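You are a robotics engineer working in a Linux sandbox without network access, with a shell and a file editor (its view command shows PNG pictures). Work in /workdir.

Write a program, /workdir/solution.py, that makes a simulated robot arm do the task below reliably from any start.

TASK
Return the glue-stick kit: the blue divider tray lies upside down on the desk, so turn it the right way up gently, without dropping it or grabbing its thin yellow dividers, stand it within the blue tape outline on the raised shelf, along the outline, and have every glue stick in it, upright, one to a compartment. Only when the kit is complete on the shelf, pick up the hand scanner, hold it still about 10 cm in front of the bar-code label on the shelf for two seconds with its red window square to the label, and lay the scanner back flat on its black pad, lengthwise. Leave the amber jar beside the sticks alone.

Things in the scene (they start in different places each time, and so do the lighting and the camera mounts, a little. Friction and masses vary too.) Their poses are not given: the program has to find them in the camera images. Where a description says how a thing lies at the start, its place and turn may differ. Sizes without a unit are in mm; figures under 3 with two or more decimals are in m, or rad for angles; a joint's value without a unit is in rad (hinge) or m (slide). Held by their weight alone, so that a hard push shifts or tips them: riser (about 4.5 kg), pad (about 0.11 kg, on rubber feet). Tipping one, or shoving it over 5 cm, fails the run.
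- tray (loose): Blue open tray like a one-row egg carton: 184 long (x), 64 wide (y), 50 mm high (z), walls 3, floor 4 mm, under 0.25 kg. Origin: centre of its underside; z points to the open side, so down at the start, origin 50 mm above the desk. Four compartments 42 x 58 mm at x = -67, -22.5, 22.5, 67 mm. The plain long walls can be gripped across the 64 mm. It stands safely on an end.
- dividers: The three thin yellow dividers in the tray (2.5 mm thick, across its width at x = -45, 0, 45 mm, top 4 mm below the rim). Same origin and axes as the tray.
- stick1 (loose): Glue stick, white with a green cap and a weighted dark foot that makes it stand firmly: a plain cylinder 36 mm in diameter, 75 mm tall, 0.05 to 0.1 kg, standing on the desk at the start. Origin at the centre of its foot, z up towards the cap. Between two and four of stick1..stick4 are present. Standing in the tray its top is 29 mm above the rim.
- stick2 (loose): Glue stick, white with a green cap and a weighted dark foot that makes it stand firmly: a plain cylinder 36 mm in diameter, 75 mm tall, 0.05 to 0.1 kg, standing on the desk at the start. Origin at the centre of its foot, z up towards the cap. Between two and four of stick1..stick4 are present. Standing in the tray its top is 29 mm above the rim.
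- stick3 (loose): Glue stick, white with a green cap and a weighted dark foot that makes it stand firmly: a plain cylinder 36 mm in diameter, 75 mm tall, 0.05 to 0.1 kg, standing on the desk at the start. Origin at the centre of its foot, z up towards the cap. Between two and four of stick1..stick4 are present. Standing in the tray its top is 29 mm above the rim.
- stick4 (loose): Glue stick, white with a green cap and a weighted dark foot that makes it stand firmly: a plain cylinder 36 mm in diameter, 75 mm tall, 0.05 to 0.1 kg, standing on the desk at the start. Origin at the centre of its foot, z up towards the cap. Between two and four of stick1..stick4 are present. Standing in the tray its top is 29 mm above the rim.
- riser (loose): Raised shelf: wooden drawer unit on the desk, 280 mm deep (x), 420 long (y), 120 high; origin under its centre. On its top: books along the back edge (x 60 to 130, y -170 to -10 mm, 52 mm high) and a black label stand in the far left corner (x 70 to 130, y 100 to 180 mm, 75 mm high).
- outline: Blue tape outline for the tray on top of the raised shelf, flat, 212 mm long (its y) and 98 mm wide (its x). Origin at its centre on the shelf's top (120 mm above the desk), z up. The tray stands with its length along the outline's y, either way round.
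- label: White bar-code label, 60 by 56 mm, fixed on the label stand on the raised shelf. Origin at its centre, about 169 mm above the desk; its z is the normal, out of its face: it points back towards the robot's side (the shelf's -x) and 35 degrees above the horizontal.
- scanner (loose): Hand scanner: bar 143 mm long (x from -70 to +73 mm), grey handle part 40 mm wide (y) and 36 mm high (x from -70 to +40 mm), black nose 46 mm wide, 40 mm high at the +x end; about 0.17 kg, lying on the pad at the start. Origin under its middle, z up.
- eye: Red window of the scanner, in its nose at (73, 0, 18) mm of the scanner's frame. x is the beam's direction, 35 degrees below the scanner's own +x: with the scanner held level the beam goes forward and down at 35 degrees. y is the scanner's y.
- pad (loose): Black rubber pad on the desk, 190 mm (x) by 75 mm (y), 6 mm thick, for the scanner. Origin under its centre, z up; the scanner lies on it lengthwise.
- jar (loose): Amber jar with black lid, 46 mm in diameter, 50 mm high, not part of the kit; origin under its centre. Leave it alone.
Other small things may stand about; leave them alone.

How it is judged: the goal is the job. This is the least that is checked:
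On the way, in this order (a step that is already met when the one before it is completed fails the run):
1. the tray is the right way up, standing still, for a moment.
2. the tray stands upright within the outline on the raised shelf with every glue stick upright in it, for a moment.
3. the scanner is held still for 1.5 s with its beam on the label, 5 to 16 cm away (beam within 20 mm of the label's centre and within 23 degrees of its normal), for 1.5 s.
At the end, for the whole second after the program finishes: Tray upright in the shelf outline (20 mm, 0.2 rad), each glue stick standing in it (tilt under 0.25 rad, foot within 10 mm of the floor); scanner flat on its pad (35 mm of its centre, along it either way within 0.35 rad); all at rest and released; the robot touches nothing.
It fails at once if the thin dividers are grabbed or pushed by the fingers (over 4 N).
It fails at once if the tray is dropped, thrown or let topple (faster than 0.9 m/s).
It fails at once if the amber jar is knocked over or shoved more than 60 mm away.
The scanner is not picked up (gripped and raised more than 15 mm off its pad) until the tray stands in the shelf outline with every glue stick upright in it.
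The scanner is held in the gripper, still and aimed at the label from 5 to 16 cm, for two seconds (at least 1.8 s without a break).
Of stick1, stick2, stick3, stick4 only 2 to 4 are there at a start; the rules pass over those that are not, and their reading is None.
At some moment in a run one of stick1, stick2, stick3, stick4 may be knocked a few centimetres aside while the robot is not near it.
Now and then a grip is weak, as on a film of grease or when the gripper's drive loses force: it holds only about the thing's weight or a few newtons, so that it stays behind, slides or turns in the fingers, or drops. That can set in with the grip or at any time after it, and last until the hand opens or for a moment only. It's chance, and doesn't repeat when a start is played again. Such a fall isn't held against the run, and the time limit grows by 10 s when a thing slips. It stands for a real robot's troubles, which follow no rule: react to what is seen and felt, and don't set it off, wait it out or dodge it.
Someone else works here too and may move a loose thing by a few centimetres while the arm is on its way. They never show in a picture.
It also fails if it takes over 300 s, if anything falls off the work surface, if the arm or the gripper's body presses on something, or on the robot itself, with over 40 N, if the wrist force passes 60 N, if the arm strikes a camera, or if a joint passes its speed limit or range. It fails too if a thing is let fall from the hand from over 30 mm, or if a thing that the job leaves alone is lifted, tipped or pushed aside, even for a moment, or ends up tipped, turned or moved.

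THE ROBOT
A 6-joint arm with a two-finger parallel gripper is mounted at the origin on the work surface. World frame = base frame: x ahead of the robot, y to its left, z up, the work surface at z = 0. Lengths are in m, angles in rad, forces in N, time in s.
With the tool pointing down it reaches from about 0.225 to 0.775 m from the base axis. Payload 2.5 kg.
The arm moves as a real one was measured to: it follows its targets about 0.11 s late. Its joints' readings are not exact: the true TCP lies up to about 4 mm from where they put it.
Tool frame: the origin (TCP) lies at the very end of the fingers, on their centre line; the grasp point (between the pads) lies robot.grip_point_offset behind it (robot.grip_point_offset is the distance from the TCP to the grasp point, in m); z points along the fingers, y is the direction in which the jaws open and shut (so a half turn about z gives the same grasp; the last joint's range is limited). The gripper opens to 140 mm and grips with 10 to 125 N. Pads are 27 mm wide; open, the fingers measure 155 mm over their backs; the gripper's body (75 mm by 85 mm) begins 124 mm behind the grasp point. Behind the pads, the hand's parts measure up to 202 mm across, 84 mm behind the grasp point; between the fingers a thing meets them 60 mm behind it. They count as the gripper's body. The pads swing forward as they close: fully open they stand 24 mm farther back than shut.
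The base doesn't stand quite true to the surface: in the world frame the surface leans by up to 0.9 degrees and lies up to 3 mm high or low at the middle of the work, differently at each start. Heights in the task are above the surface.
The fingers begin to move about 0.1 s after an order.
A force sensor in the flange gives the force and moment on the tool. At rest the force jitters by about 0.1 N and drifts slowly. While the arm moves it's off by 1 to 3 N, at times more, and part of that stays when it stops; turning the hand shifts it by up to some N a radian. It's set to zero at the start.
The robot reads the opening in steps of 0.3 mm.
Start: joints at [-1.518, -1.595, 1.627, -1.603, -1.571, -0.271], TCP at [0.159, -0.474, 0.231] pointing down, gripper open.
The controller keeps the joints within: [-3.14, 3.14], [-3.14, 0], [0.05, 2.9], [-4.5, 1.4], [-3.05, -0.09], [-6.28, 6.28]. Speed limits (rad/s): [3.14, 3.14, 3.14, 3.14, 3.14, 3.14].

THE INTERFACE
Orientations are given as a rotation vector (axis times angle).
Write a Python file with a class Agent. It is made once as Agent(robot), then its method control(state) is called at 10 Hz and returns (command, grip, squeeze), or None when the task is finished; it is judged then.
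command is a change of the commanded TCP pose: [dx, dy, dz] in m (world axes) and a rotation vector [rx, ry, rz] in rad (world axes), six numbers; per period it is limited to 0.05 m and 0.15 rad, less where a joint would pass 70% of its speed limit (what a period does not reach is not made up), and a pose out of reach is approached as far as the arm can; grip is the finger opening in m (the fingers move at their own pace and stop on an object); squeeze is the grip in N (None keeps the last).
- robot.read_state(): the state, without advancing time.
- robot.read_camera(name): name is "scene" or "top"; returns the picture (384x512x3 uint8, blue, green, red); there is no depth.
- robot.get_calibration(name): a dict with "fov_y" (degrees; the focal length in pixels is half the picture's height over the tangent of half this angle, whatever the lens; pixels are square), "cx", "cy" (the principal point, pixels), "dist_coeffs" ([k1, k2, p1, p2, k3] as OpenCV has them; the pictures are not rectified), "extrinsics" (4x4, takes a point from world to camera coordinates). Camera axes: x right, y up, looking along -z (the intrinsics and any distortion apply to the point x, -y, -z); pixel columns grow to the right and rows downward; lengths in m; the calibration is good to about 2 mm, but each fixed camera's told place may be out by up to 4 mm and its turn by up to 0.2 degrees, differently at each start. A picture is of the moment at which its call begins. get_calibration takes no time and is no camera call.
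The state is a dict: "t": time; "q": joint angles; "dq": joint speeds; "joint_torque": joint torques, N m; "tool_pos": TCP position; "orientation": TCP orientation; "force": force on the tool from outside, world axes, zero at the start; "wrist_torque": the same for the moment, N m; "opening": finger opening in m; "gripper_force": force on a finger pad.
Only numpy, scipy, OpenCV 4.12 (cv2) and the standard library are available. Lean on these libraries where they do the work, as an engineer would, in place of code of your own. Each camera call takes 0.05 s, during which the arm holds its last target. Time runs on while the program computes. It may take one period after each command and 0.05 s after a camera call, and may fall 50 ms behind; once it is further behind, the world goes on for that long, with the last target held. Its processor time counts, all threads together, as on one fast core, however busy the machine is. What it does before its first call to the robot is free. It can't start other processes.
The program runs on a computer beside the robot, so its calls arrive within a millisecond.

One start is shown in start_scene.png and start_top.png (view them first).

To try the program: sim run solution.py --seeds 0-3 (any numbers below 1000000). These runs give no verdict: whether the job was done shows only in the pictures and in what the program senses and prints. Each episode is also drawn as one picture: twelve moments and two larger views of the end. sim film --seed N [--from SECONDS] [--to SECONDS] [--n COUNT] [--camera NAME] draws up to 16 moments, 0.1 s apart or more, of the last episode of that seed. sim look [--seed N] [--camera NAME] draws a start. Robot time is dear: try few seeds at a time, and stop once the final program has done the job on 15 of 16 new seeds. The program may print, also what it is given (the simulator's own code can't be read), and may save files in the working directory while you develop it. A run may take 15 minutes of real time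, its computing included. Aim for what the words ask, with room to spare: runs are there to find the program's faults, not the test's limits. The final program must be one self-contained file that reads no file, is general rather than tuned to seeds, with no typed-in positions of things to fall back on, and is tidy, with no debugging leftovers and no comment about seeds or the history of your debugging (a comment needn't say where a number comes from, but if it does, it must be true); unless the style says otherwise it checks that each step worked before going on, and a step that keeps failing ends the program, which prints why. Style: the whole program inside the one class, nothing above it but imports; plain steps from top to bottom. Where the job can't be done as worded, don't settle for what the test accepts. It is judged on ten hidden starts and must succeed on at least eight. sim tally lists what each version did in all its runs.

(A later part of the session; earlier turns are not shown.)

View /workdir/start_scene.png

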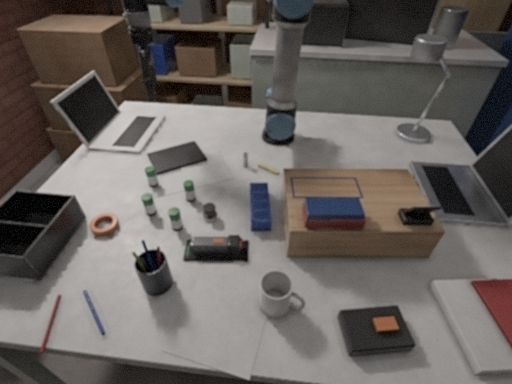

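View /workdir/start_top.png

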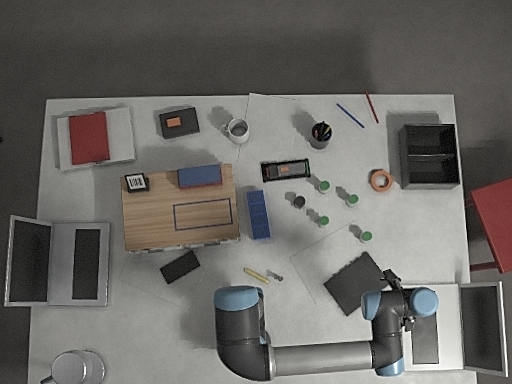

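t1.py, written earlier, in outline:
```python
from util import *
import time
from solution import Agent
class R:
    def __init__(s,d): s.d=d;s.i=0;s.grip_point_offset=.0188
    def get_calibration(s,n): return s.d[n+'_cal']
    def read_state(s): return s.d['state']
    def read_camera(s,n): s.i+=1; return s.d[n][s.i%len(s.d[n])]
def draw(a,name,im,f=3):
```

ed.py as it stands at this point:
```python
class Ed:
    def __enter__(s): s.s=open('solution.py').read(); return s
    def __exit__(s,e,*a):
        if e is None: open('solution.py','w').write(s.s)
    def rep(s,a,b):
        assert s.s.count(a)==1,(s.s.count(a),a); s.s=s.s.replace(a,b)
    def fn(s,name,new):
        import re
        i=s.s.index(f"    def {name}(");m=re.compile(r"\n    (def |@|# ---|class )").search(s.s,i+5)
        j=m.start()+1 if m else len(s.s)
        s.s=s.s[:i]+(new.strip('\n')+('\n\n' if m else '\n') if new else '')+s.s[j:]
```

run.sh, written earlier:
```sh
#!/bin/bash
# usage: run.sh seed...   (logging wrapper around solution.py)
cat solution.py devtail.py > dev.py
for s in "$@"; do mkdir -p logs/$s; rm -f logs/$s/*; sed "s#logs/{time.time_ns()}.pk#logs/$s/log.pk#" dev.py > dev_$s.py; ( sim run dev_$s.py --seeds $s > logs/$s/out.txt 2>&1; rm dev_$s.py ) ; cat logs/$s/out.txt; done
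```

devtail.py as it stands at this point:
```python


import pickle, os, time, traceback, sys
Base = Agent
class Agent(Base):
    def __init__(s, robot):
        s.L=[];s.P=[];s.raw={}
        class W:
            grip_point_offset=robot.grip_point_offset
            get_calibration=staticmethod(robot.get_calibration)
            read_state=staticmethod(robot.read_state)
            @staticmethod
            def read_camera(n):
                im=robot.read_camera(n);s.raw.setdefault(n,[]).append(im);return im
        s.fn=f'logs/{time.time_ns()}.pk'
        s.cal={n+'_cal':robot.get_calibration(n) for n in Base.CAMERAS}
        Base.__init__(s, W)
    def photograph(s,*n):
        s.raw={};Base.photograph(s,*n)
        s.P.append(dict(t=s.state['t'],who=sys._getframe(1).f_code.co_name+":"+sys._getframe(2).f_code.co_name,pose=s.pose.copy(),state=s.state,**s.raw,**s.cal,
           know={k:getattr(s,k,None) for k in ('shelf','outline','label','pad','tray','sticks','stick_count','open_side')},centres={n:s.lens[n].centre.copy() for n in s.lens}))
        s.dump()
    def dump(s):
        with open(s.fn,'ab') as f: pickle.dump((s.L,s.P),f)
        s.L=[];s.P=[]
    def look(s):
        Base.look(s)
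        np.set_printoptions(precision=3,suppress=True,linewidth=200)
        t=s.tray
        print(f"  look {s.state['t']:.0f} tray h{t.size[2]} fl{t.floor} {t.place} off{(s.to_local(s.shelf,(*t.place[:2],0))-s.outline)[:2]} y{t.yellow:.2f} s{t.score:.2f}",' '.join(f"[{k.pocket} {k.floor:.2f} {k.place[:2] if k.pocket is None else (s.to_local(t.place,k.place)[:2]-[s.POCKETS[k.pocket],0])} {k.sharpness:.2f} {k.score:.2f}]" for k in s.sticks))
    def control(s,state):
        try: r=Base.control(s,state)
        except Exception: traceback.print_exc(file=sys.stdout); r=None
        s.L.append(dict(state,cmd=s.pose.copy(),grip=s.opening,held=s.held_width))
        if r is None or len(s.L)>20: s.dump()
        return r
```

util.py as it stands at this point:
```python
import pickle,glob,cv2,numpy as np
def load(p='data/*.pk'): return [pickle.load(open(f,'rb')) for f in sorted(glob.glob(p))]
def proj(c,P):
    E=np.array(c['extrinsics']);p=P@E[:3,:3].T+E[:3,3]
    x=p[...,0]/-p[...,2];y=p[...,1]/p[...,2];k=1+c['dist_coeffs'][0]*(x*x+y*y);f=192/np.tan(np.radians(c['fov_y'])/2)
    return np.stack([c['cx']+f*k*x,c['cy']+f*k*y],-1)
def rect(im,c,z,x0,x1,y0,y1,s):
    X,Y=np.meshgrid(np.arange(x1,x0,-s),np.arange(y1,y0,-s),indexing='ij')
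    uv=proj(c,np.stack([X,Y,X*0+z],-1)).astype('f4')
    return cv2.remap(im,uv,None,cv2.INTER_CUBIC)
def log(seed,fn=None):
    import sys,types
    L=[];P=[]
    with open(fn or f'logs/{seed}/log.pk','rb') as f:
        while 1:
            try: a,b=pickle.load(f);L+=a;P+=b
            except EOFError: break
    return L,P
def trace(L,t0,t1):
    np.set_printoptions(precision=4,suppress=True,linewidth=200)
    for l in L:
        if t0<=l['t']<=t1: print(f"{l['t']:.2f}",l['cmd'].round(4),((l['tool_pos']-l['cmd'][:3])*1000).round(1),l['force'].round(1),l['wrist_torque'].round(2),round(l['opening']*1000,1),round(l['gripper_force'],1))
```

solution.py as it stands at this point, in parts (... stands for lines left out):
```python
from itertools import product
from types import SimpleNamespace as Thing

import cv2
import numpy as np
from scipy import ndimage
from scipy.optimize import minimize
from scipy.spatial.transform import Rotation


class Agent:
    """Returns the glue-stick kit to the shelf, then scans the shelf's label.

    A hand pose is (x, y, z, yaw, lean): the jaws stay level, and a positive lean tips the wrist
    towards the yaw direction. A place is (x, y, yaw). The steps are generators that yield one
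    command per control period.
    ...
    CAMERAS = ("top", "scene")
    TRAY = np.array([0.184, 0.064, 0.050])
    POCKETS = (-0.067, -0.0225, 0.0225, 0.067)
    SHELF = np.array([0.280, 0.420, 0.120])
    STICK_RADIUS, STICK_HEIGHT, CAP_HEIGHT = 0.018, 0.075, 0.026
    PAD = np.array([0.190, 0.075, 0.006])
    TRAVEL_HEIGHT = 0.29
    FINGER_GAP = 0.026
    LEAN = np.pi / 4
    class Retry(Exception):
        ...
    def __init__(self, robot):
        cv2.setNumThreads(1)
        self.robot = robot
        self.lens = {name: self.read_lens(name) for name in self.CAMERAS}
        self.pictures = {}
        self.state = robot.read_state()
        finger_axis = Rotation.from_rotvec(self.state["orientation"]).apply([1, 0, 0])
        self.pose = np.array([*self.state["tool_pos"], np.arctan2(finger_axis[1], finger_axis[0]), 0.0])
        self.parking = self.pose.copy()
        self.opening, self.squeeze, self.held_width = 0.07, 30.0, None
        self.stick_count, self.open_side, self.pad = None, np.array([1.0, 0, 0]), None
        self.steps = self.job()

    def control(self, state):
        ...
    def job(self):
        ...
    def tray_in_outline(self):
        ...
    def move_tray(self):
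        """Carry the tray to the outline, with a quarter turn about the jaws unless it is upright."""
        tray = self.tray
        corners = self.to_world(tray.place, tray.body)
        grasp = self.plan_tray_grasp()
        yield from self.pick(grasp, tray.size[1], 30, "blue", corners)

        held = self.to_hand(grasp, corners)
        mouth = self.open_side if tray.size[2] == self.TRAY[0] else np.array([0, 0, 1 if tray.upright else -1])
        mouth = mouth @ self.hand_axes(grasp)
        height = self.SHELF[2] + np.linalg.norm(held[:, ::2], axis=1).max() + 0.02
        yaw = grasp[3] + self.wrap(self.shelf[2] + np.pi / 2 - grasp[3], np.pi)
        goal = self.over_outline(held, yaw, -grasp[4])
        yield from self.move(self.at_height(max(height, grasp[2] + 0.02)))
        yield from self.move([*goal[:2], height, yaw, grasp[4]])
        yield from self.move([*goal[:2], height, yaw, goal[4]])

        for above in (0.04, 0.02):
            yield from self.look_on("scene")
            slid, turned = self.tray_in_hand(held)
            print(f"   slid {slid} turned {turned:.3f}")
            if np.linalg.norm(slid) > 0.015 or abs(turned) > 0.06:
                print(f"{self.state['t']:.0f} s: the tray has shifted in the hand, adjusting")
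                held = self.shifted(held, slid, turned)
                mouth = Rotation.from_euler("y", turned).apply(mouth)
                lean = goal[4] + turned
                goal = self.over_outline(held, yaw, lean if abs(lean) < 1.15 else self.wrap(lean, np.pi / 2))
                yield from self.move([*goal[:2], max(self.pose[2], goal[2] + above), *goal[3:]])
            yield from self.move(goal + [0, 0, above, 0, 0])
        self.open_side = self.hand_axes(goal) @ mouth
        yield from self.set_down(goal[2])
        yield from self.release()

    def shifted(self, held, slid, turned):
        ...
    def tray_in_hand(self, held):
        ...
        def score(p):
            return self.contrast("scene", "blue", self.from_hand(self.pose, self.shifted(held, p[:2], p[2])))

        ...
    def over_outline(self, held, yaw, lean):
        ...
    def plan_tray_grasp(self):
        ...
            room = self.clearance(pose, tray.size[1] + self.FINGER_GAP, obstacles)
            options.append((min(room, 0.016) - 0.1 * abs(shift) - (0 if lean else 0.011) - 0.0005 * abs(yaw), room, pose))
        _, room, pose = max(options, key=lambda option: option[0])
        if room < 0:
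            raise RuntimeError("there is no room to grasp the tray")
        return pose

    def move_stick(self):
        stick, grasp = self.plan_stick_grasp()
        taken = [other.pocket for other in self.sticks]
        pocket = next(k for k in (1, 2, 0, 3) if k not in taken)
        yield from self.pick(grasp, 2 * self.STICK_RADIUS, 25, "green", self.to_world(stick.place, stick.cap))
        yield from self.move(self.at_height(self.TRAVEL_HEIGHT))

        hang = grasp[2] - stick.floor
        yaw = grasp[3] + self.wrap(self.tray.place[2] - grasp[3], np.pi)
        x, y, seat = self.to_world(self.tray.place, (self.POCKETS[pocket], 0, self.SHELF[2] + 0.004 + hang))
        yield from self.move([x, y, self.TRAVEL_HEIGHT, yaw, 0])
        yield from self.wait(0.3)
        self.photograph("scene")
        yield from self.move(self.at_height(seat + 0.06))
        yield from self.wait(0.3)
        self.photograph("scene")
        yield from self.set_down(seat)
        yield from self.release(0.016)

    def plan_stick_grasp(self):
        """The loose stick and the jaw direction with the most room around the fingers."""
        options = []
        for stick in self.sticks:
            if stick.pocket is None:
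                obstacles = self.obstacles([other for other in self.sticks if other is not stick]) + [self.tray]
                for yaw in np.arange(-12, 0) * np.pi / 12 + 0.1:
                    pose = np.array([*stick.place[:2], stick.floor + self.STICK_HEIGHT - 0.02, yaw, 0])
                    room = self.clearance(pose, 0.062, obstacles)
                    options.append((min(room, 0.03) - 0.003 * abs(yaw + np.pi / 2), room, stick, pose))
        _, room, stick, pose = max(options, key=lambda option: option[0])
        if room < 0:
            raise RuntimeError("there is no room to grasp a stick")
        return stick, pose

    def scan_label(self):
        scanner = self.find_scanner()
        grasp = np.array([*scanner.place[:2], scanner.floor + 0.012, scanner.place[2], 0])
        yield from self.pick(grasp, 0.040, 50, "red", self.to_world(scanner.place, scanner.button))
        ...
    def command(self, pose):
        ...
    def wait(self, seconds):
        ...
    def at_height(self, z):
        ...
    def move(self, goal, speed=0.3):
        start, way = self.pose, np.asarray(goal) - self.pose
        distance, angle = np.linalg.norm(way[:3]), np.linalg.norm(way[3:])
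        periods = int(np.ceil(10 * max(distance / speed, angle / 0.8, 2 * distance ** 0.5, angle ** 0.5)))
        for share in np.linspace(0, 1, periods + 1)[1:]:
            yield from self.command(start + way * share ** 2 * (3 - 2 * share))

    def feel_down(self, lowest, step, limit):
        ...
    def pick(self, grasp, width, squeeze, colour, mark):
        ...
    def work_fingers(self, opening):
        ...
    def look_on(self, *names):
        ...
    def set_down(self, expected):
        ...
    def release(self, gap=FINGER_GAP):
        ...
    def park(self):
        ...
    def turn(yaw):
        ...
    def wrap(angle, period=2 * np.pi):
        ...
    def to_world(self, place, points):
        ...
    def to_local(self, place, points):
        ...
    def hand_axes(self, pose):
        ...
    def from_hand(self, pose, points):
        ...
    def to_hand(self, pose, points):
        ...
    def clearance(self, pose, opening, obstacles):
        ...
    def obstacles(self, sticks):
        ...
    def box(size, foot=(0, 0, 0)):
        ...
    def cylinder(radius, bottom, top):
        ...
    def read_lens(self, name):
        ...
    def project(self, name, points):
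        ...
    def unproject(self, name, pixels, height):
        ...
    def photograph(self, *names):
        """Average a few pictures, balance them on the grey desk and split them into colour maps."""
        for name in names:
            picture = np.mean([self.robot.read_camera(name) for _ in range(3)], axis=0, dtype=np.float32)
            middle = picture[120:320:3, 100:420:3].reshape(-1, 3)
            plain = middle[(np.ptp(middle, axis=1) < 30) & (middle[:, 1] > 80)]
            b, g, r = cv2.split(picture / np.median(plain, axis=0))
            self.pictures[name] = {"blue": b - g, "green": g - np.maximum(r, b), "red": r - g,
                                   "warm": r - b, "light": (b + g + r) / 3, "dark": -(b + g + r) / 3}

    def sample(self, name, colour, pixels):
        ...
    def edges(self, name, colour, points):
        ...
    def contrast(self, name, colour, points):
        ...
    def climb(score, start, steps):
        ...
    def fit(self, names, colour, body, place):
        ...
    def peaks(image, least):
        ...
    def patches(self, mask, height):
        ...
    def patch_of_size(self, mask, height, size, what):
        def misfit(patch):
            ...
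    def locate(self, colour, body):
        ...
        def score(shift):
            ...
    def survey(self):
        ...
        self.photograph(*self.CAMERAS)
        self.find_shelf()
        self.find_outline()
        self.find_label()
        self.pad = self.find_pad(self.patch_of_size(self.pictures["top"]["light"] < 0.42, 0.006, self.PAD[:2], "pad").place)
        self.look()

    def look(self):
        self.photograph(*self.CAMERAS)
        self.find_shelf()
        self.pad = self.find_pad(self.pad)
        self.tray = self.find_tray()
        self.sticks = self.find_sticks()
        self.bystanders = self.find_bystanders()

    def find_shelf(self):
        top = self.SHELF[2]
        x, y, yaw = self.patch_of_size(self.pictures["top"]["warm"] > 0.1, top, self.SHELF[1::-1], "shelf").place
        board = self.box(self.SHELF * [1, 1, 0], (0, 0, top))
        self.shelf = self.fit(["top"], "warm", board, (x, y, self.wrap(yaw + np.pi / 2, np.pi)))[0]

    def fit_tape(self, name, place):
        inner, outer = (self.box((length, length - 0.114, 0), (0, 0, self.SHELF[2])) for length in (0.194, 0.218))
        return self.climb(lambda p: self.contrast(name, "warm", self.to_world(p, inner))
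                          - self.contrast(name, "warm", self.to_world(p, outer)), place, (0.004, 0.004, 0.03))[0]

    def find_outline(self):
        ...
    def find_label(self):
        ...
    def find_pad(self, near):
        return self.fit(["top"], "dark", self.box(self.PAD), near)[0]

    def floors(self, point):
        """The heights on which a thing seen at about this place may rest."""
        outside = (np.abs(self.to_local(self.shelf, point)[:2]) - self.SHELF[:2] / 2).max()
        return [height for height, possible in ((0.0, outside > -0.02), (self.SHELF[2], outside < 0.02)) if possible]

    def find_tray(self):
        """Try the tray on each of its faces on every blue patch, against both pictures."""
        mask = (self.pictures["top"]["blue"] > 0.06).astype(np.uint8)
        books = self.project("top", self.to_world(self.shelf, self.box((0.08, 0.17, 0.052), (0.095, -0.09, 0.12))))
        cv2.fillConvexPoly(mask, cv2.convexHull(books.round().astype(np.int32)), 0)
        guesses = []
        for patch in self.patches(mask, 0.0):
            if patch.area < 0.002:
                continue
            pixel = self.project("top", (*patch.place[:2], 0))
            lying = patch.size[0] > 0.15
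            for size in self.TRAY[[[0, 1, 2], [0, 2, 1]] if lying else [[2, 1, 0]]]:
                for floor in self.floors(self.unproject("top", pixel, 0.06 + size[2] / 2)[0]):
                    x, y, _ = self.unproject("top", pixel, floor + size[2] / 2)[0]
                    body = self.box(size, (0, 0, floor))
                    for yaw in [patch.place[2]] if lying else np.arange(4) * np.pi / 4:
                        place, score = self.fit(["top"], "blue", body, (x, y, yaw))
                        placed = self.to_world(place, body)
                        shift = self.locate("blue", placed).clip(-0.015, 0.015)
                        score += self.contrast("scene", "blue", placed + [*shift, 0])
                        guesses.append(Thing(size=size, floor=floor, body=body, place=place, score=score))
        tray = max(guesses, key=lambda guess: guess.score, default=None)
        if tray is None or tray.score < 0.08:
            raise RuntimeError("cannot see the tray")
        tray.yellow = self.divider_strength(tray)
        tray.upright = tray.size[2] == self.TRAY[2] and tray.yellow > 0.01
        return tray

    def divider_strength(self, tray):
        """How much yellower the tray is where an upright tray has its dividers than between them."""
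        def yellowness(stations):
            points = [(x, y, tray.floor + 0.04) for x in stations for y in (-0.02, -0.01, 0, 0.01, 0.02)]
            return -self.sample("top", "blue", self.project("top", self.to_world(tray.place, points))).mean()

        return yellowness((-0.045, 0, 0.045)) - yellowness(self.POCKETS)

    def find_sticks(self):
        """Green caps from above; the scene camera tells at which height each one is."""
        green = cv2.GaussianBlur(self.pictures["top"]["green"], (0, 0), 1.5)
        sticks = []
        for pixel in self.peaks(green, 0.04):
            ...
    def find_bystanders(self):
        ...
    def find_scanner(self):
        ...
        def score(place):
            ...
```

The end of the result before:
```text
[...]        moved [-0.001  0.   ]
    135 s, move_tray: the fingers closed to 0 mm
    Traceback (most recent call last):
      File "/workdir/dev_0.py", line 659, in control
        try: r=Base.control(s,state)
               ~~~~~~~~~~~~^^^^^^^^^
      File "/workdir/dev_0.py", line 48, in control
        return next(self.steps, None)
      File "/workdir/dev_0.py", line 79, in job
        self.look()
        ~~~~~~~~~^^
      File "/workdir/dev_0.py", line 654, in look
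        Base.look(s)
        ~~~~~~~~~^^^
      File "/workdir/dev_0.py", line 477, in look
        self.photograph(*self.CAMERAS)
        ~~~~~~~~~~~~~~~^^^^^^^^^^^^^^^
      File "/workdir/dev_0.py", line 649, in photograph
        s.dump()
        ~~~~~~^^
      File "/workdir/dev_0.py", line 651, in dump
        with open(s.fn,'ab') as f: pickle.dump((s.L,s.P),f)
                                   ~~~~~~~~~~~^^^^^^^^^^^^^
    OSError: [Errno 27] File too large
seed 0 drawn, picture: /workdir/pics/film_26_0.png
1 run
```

```bash
cd /workdir; python3 - <<'E'
s=open('devtail.py').read()
s=s.replace("with open(s.fn,'ab') as f","s.k=getattr(s,'k',0)+1\n        with open(s.fn+f'.{s.k//20:03d}','ab') as f")
open('devtail.py','w').write(s)
s=open('util.py').read()
s=s.replace("    with open(fn or f'logs/{seed}/log.pk','rb') as f:","    for fn in sorted(glob.glob(f'logs/{seed}/log.pk*')):\n      with open(fn,'rb') as f:").replace("except EOFError","except (EOFError,pickle.UnpicklingError)")
s+='''
def crop(p,n,c,hw=(50,36),f=6):
    u,v=proj(p[n+'_cal'],np.array(c,float)).astype(int)
    im=np.mean(p[n],0).astype('u1')
    im=cv2.resize(cv2.getRectSubPix(im,(2*hw[0],2*hw[1]),(float(u),float(v))),None,fx=f,fy=f,interpolation=cv2.INTER_CUBIC)
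    im=cv2.convertScaleAbs(im,alpha=1.4);cv2.putText(im,f"{p['t']:.0f} {p['who']}",(5,20),0,.6,(0,255,255),1);return im
def grid(ims,n,fn='/tmp/a.png'):
    ims=ims+[ims[0]*0]*(-len(ims)%n);cv2.imwrite(fn,np.vstack([np.hstack(ims[i:i+n]) for i in range(0,len(ims),n)]))
'''
open('util.py','w').write(s)
E
python3 -c "
from util import *
L,P=log(0)
Q=[p for p in P if 44<p['t']<80 and 'pick' not in p['who']]
grid([crop(p,n,(.52,.19,.19)) for p in Q for n in ('scene','top') if n in p],3)
dq=np.array([l['dq'] for l in L]);i=np.abs(dq).argmax(0);print([(L[k]['t'],dq[k,j].round(2)) for j,k in enumerate(i)])
print(max(np.abs(l['tool_pos']-l['cmd'][:3]).max() for l in L if np.abs(l['dq']).max()<0.003))
"
```

View /tmp/a.png

```text
[(75.7667, np.float64(-1.43)), (80.5333, np.float64(1.13)), (80.5333, np.float64(-1.99)), (80.5333, np.float64(1.07)), (12.4583, np.float64(1.16)), (63.0167, np.float64(1.86))]
0.011292712677827554
```

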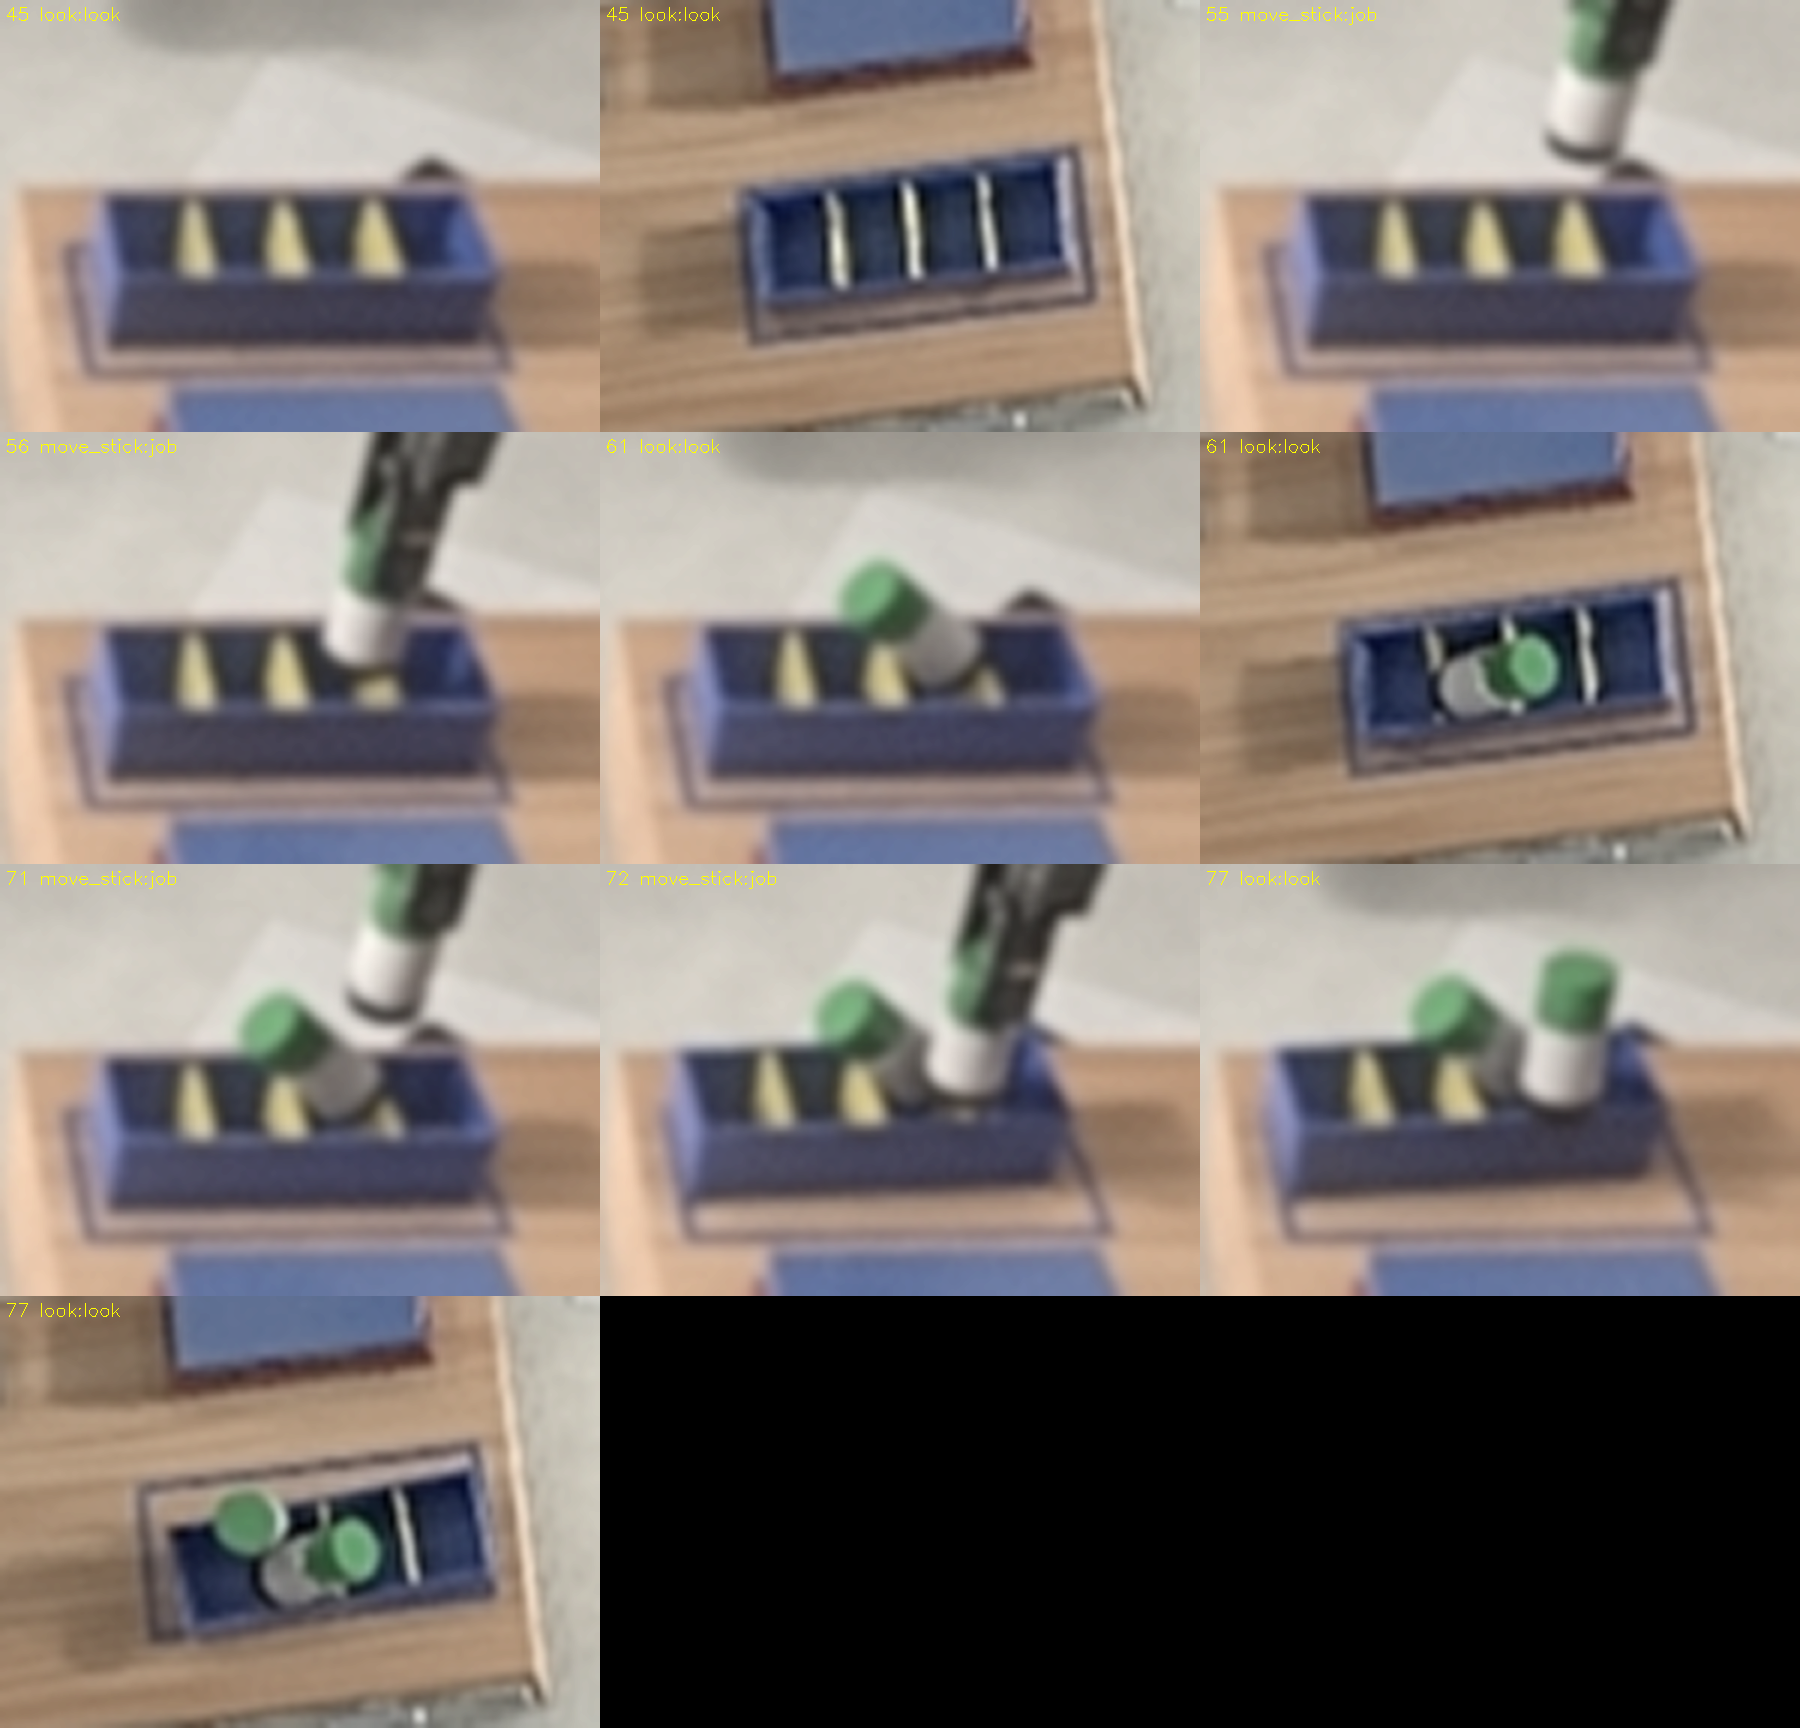

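```bash
cd /workdir; cat >> t1.py <<'E'
def at(p):
    a=Agent(R(p));a.__dict__.update(p['know']);a.pose=p['pose']
    for n in a.lens:a.lens[n].centre=p['centres'][n].copy()
    a.photograph(*[n for n in a.CAMERAS if n in p]);return a
E
cat > t3.py <<'E'
from t1 import *
L,P=log(0)
np.set_printoptions(precision=1)
ims=[]
for p in P:
    if p['who'].startswith('move_stick'):
        a=at(p);t=a.tray;S=a.pictures['scene'];S['cool']=-S['warm'];ax=a.turn(t.place[2])[:,0]
        def f(col,bodies):
            r,s=a.climb(lambda q:sum(a.contrast('scene',col,b+ax*q[0]+[0,0,q[1]]) for b in bodies),(0,0),(.003,.003));return r*1000,round(s,2)
        B=a.to_world(t.place,t.body)
        print(p['t'],'tray',f('blue',[B]),f('cool',[B]))
        sg=np.sign(a.turn(t.place[2])[0,1])
        dv=[a.to_world(t.place,[(x+e,y*sg,.12+z) for e in(-.00125,.00125) for y,z in((-.029,.046),(.024,.046),(-.029,.004))]) for x in(-.045,0,.045)]
        print('  div',f('light',dv),f('warm',dv),[f('light',[d]) for d in dv])
        foot=a.pose[:3]-[0,0,.055]
        print('  white',f('light',[a.cylinder(.018,.008,.035)+foot]),'foot',f('dark',[a.cylinder(.018,0,.008)+foot]))
        im=cv2.resize(np.mean(p['scene'],0).astype('u1'),None,fx=10,fy=10,interpolation=cv2.INTER_CUBIC)
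        for b in dv+[B,a.cylinder(.018,.008,.049)+foot]: cv2.polylines(im,[cv2.convexHull(((a.project('scene',b)+.5)*10-.5).round().astype('i4'))],True,(0,0,255),1)
        u,v=(a.project('scene',np.array([.52,.19,.19]))[0]*10).astype(int);ims.append(cv2.convertScaleAbs(im[v-350:v+300,u-450:u+450],alpha=1.4))
grid(ims,2)
E
python3 t3.py
```

View /tmp/a.png

```text
55.275 tray (array([ 8.8, 17.9]), np.float64(0.06)) (array([ 8.7, 16.9]), np.float64(0.09))
  div (array([6.1, 9.6]), np.float64(1.23)) (array([ 6.5, 11.7]), np.float64(0.38)) [(array([5.1, 9.3]), np.float64(0.41)), (array([5.8, 8.6]), np.float64(0.43)), (array([5.6, 8.6]), np.float64(0.4))]
  white (array([-15.9,  -1.6]), np.float64(0.07)) foot (array([1.2, 3.1]), np.float64(0.24))
56.225 tray (array([ 9.2, 19.6]), np.float64(0.06)) (array([ 8.3, 17. ]), np.float64(0.08))
  div (array([5.4, 7.4]), np.float64(0.97)) (array([ 6.4, 11.3]), np.float64(0.3)) [(array([3.5, 5.1]), np.float64(0.16)), (array([5.4, 7.7]), np.float64(0.42)), (array([5.5, 8. ]), np.float64(0.4))]
  white (array([1.6, 3.1]), np.float64(0.19)) foot (array([ 10.6, -12.2]), np.float64(0.21))
71.3667 tray (array([ 9.6, 18.7]), np.float64(0.07)) (array([ 9.7, 18.8]), np.float64(0.09))
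  div (array([6.8, 8.4]), np.float64(0.86)) (array([ 7.2, 12.3]), np.float64(0.28)) [(array([-3.4, -0.6]), np.float64(0.11)), (array([6.6, 6.6]), np.float64(0.36)), (array([6.9, 8.9]), np.float64(0.4))]
  white (array([-15.5,  -2.7]), np.float64(0.05)) foot (array([1.8, 5. ]), np.float64(0.29))
72.3167 tray (array([23.6, 26.2]), np.float64(0.08)) (array([23.7, 26.8]), np.float64(0.1))
  div (array([-6.9,  3.5]), np.float64(-0.03)) (array([20.7, 20.8]), np.float64(0.24)) [(array([-5.4,  3.5]), np.float64(0.0)), (array([-10.1,  -2.6]), np.float64(0.0)), (array([-6. ,  4.5]), np.float64(-0.01))]
  white (array([0.8, 4.6]), np.float64(0.24)) foot (array([20.5, -8.7]), np.float64(0.19))
```

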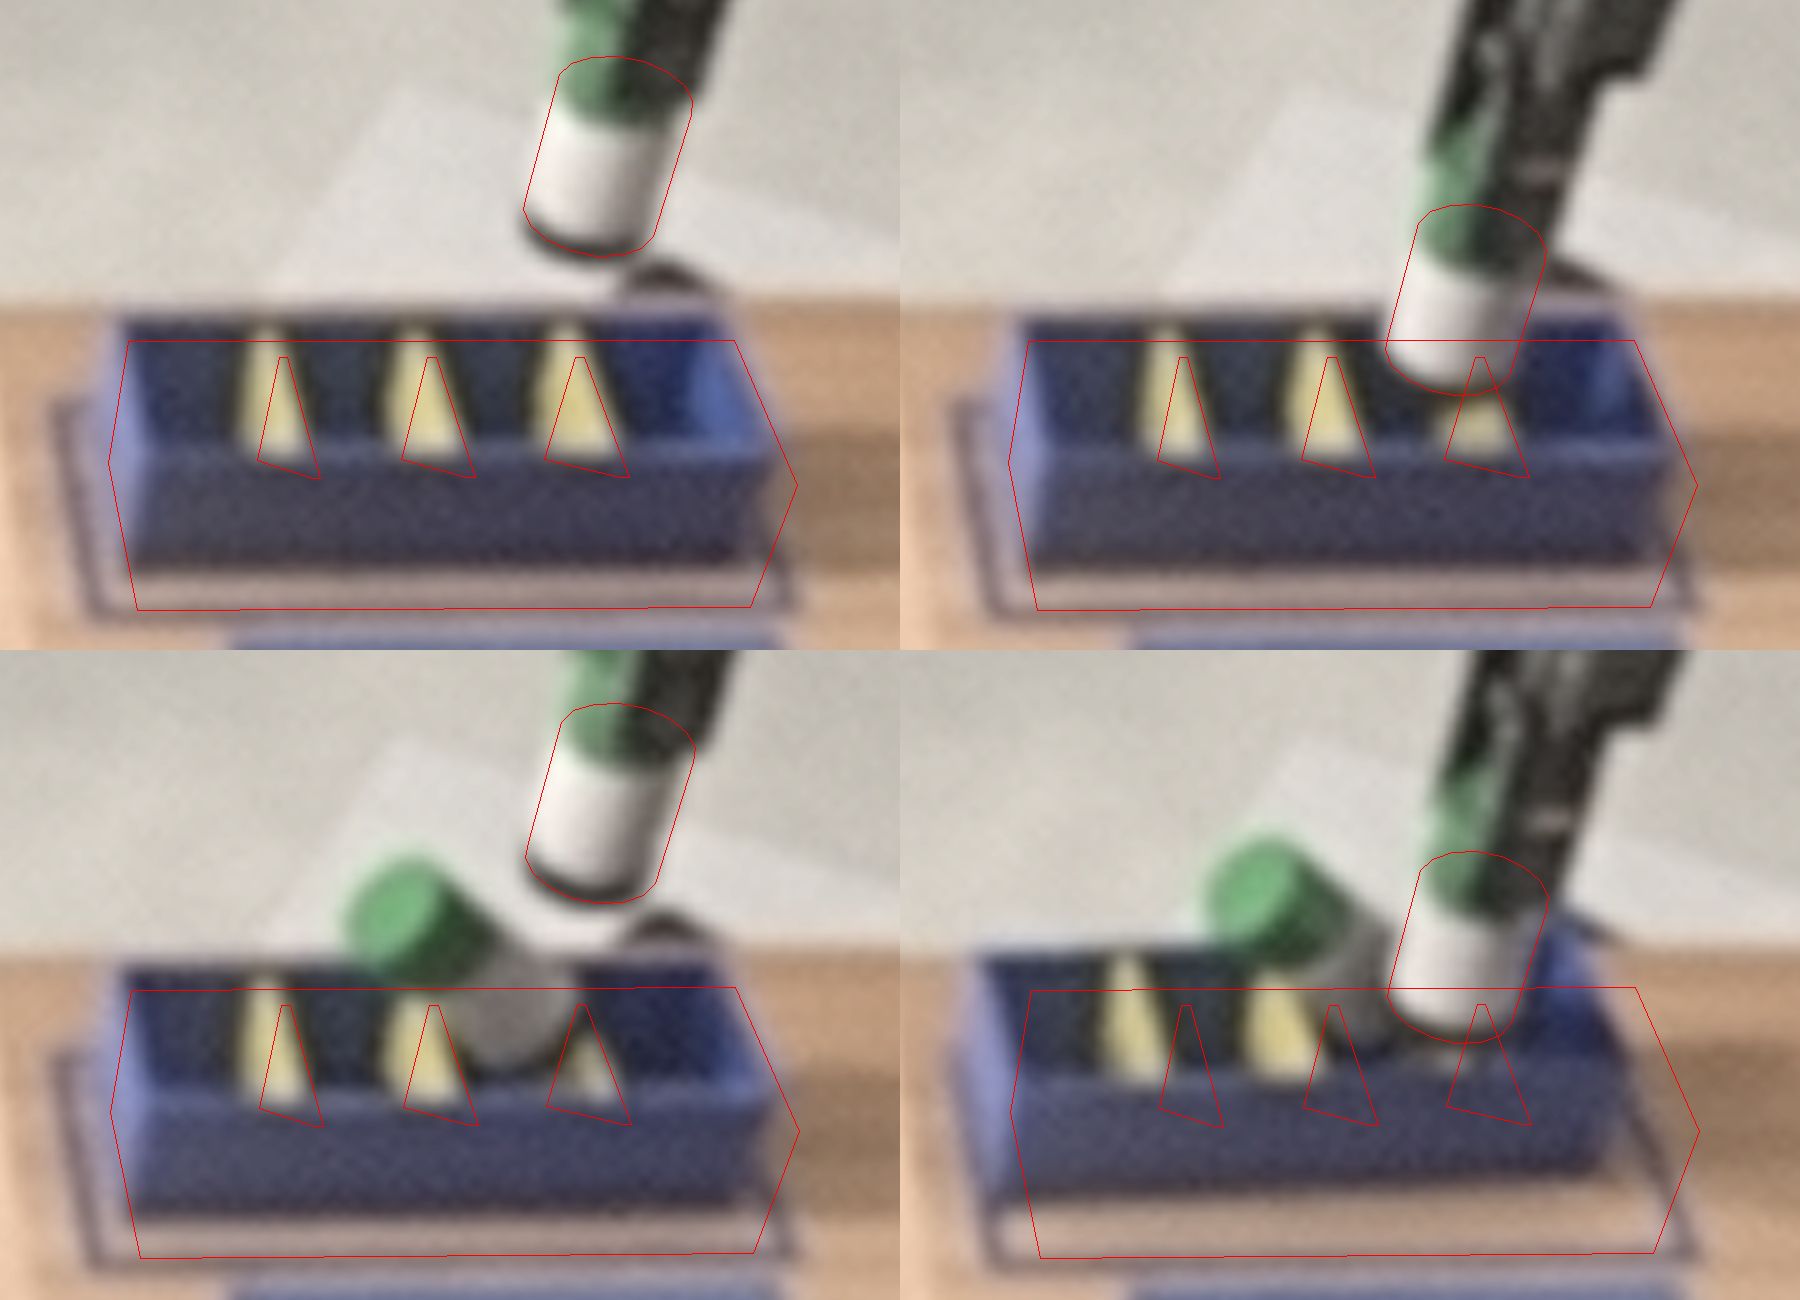

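```bash
cd /workdir; python3 - <<'E'
from ed import Ed
with Ed() as e:
    e.rep('''            self.pictures[name] = {"blue": b - g, "green": g - np.maximum(r, b), "red": r - g,
                                   "warm": r - b, "light": (b + g + r) / 3, "dark": -(b + g + r) / 3}''',
'''            light = (b + g + r) / 3
            self.pictures[name] = {"blue": b - g, "green": g - np.maximum(r, b), "red": r - g, "warm": r - b,
                                   "light": light, "dark": -light, "tray": b - r - 0.25 * light}''')
    e.fn('find_tray','''
    def find_tray(self):
        """Try the tray on each of its faces on every blue patch, against both pictures."""
        mask = (self.pictures["top"]["blue"] > 0.05).astype(np.uint8)
        books = self.project("top", self.to_world(self.shelf, self.box((0.08, 0.17, 0.052), (0.095, -0.09, 0.12))))
        cv2.fillConvexPoly(mask, cv2.convexHull(books.round().astype(np.int32)), 0)
        mask = cv2.morphologyEx(mask, cv2.MORPH_OPEN, np.ones((2, 2)))
        mask = cv2.morphologyEx(mask, cv2.MORPH_CLOSE, cv2.getStructuringElement(cv2.MORPH_ELLIPSE, (15, 15)))
        starts = [(self.tray.size, self.tray.floor, self.tray.place)] if self.tray else []
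        for patch in self.patches(mask, 0.0):
            if patch.area < 0.002:
                continue
            pixel = self.project("top", (*patch.place[:2], 0))
            for order, turned in (([0, 1, 2], 0), ([0, 2, 1], 0), *(([2, 1, 0], k * np.pi / 4) for k in range(4))):
                size = self.TRAY[order]
                for floor in self.floors(self.unproject("top", pixel, 0.06 + size[2] / 2)[0]):
                    x, y, _ = self.unproject("top", pixel, floor + size[2] / 2)[0]
                    starts.append((size, floor, (x, y, patch.place[2] + turned)))
        guesses = []
        for size, floor, start in starts:
            body = self.box(size, (0, 0, floor))
            place, score = self.fit(["top"], "tray", body, start)
            placed = self.to_world(place, body)
            shift = self.locate("tray", placed).clip(-0.015, 0.015)
            score += self.contrast("scene", "tray", placed + [*shift, 0])
            guesses.append(Thing(size=size, floor=floor, body=body, place=place, score=score))
        tray = max(guesses, key=lambda guess: guess.score, default=None)
        if tray is None or tray.score < 0.15:
            raise RuntimeError("cannot see the tray")
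        tray.upright = tray.size[2] == self.TRAY[2] and self.shows_inside(tray)
        if tray.upright:
            tray.place = self.climb(lambda p: self.contrast("top", "tray", self.to_world(p, tray.body))
                                    + 0.3 * self.across_tray("light", p, tray.floor + 0.044, self.DIVIDERS).mean(),
                                    tray.place, (0.002, 0.002, 0.02))[0]
        return tray
''')
    e.fn('divider_strength','''
    def across_tray(self, colour, place, height, stations):
        """The mean colour, seen from above, of lines across the tray."""
        points = self.to_world(place, list(product(stations, np.linspace(-0.024, 0.024, 9), [height])))
        return self.sample("top", colour, self.project("top", points)).reshape(len(stations), -1).mean(axis=1)

    def shows_inside(self, tray):
        """Yellow dividers or green caps show that the open side is up."""
        blue = [self.across_tray("blue", tray.place, tray.floor + 0.04, s).mean() for s in (self.POCKETS, self.DIVIDERS)]
        caps = self.across_tray("green", tray.place, tray.floor + 0.075, self.POCKETS)
        tray.yellow = blue[0] - blue[1]
        return blue[0] - blue[1] > 0.02 or caps.max() > 0.03

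    def calibrate(self, placed):
        """Use the empty tray, just set down by the robot, to bring both cameras into the robot's frame."""
        along, across, _ = self.turn(self.tray.place[2]).T
        error = (placed[:2] - self.tray.place[:2]) @ across[:2]
        print(f"   top error {error:.4f}")
        if abs(error) < 0.015:
            self.lens["top"].centre += error * across
            self.interpret()
        toward = np.sign(across @ (self.lens["scene"].centre - placed))
        face = [(side, y * toward, self.tray.floor + z) for side in (-0.00125, 0.00125)
                for y, z in ((-0.029, 0.046), (0.024, 0.046), (-0.029, 0.0))]
        dividers = [self.to_world(self.tray.place, np.add(face, (x, 0, 0))) for x in self.DIVIDERS]

        def score(p):
            return sum(self.contrast("scene", colour, divider + along * p[0] + [0, 0, p[1]])
                       for divider in dividers for colour in ("light", "warm"))

        start = max(product(np.arange(-3, 4) * 0.004, repeat=2), key=score)
        (sideways, up), sc = self.climb(score, start, (0.002, 0.002))
        print(f"   scene error {sideways:.4f} {up:.4f} {sc:.2f}")
        self.lens["scene"].centre -= along * sideways + [0, 0, up]

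    def stick_in_hand(self, foot, backdrop):
        """Where the held stick's foot really is: its offset along the pads and upwards.

        The lower part of the stick, white with a dark foot and any shading, is drawn over the
        picture taken without it and shifted until it matches the present picture.
        """
        sight = foot - self.lens["scene"].centre
        lateral = np.array([-sight[1], sight[0], 0]) / np.linalg.norm(sight[:2])
        slope = -sight[2] / np.linalg.norm(sight[:2])
        u, w = np.mgrid[-0.034:0.0341:0.002, -0.046:0.0221:0.002].reshape(2, -1)
        pixels = self.project("scene", foot + np.outer(u, lateral) + np.outer(w, (0, 0, 1)))
        seen = self.sample("scene", "light", pixels)
        behind = ndimage.map_coordinates(backdrop, pixels.T[::-1], order=1)

        def match(p):
            side = (u - p[0]) / self.STICK_RADIUS
            bulge = np.sqrt(np.clip(1 - side ** 2, 0, None))
            height = w - p[1] + self.STICK_RADIUS * slope * bulge
            cover = ndtr((1 - np.abs(side)) * self.STICK_RADIUS / 0.0025) * ndtr(height / 0.0035)
            white = cover * ndtr((height - 0.008) / 0.0035)
            layers = np.c_[(1 - cover) * behind, white, white * side.clip(-1, 1), white * bulge]
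            rest = seen - 0.15 * (cover - white)
            return -np.std(rest - layers @ np.linalg.lstsq(layers, rest)[0]) * 10

        start = max(product(np.arange(-3, 4) * 0.004, np.arange(-6, 4) * 0.004), key=match)
        (sideways, up), sc = self.climb(match, start, (0.002, 0.002))
        pads = self.turn(self.pose[3])[:, 0]
        print(f"   stick {sideways / (pads @ lateral) * np.sign(pads[1]):.4f} {up:.4f} {sc:.2f}")
        return pads * sideways / (pads @ lateral) + [0, 0, up]
''')
    e.rep("from scipy.spatial.transform import Rotation\n","from scipy.spatial.transform import Rotation\nfrom scipy.special import ndtr\n")
    e.rep("    SHELF =","    DIVIDERS = (-0.045, 0.0, 0.045)\n    SHELF =")
    e.rep("self.stick_count, self.open_side, self.pad = None, np.array([1.0, 0, 0]), None","self.stick_count, self.open_side, self.tray, self.placed = None, np.array([1.0, 0, 0]), None, None")
    e.fn('look','''
    def look(self):
        self.photograph(*self.CAMERAS)
        self.interpret()
        placed, self.placed = self.placed, None
        if placed is not None and self.tray.upright and all(stick.pocket is None for stick in self.sticks):
            self.calibrate(placed)

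    def interpret(self):
        self.find_shelf()
        self.pad = self.find_pad(self.pad)
        self.tray = self.find_tray()
        self.sticks = self.find_sticks()
        self.bystanders = self.find_bystanders()
''')
    e.rep('''        yield from self.set_down(goal[2])
        yield from self.release()
''','''        yield from self.set_down(goal[2])
        yield from self.release()
        self.placed = self.from_hand(goal, held).mean(axis=0)
''')
    e.rep('30, "blue", corners','30, "tray", corners')
    e.rep('self.contrast("scene", "blue", self.from_hand','self.contrast("scene", "tray", self.from_hand')
    e.fn('move_stick','''
    def move_stick(self):
        stick, grasp = self.plan_stick_grasp()
        taken = [other.pocket for other in self.sticks]
        pocket = next(k for k in (1, 2, 0, 3) if k not in taken)
        backdrop = self.pictures["scene"]["light"]
        corners = self.to_world(self.tray.place, self.tray.body)
        before = self.locate("tray", corners)
        yield from self.pick(grasp, 2 * self.STICK_RADIUS, 25, "green", self.to_world(stick.place, stick.cap))
        yield from self.move(self.at_height(self.TRAVEL_HEIGHT))

        foot = np.array([0, 0, stick.floor - grasp[2]])
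        yaw = grasp[3] + self.wrap(self.tray.place[2] - grasp[3], np.pi)
        seat = self.to_world(self.tray.place, (self.POCKETS[pocket], 0, self.tray.floor + 0.004))
        yield from self.move([*seat[:2], self.TRAVEL_HEIGHT, yaw, 0])
        for above in (0.085, 0.058):
            yield from self.look_on("scene")
            print("   tray moved", self.locate("tray", corners) - before)
            foot += self.stick_in_hand(self.pose[:3] + foot, backdrop)
            yield from self.move([*(seat - foot + [0, 0, above]), yaw, 0])
        goal = self.pose - [0, 0, 0.058, 0, 0]
        for nudge in (0, 0.003, -0.003, 0.006, -0.006):
            yield from self.move(goal + [*self.turn(yaw) @ (nudge, 0, 0.054), 0, 0])
            yield from self.wait(0.2)
            if not (yield from self.feel_down(goal[2] + 0.034, 0.001, 3)):
                break
            print(f"{self.state['t']:.0f} s: the stick caught on an edge, trying beside it")
            yield from self.move(self.at_height(goal[2] + 0.054))
        else:
            raise RuntimeError("the stick does not go into its compartment")
        yield from self.set_down(goal[2], 0.006)
        yield from self.release(0.016)
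''')
    e.fn('set_down','''
    def set_down(self, expected, doubt=0.014):
        touched = yield from self.feel_down(expected + doubt, 0.002, 5)
        touched = touched or (yield from self.feel_down(expected - doubt, 0.0007, 3))
        print("   touch", touched, round(self.pose[2] - expected, 4))
        return touched
''')
    e.rep("angle / 0.8, 2 * distance ** 0.5","angle / 0.7, 2.4 * distance ** 0.5")
E
./run.sh 0
```

```text
seed 0: ran (26.82 s, 1.27 s of it while the program computed)
  peaks (forces smoothed over 0.04 s; joint_speed as a share of its limit): {'wrist_N': 8.08, 'joint_speed': 0.32}
  printed:
      look 0 tray h0.05 fl0.0 [ 0.473 -0.135  0.427] off[-0.085 -0.319] y-0.05 s0.45 [None 0.00 [ 0.535 -0.444] 0.11 0.07] [None 0.00 [ 0.612 -0.253] 0.10 0.07] [None 0.00 [ 0.543 -0.261] 0.10 0.07] [None 0.00 [ 0.473 -0.317] 0.10 0.08]
       moved [-0.001  0.   ]
       slid [ 0.002 -0.005] turned -0.000
       slid [ 0.002 -0.005] turned 0.002
       touch True 0.0039
    Traceback (most recent call last):
      File "/workdir/dev_0.py", line 746, in control
        try: r=Base.control(s,state)
               ~~~~~~~~~~~~^^^^^^^^^
      File "/workdir/dev_0.py", line 50, in control
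        return next(self.steps, None)
      File "/workdir/dev_0.py", line 81, in job
        self.look()
        ~~~~~~~~~^^
      File "/workdir/dev_0.py", line 744, in look
        print(f"  look {s.state['t']:.0f} tray h{t.size[2]} fl{t.floor} {t.place} off{(s.to_local(s.shelf,(*t.place[:2],0))-s.outline)[:2]} y{t.yellow:.2f} s{t.score:.2f}",' '.join(f"[{k.pocket} {k.floor:.2f} {k.place[:2] if k.pocket is None else (s.to_local(t.place,k.place)[:2]-[s.POCKETS[k.pocket],0])} {k.sharpness:.2f} {k.score:.2f}]" for k in s.sticks))
                                                                                                                                              ^^^^^^^^
    AttributeError: 'types.SimpleNamespace' object has no attribute 'yellow'
seed 0 drawn, picture: /workdir/pics/film_27_0.png
1 run
```

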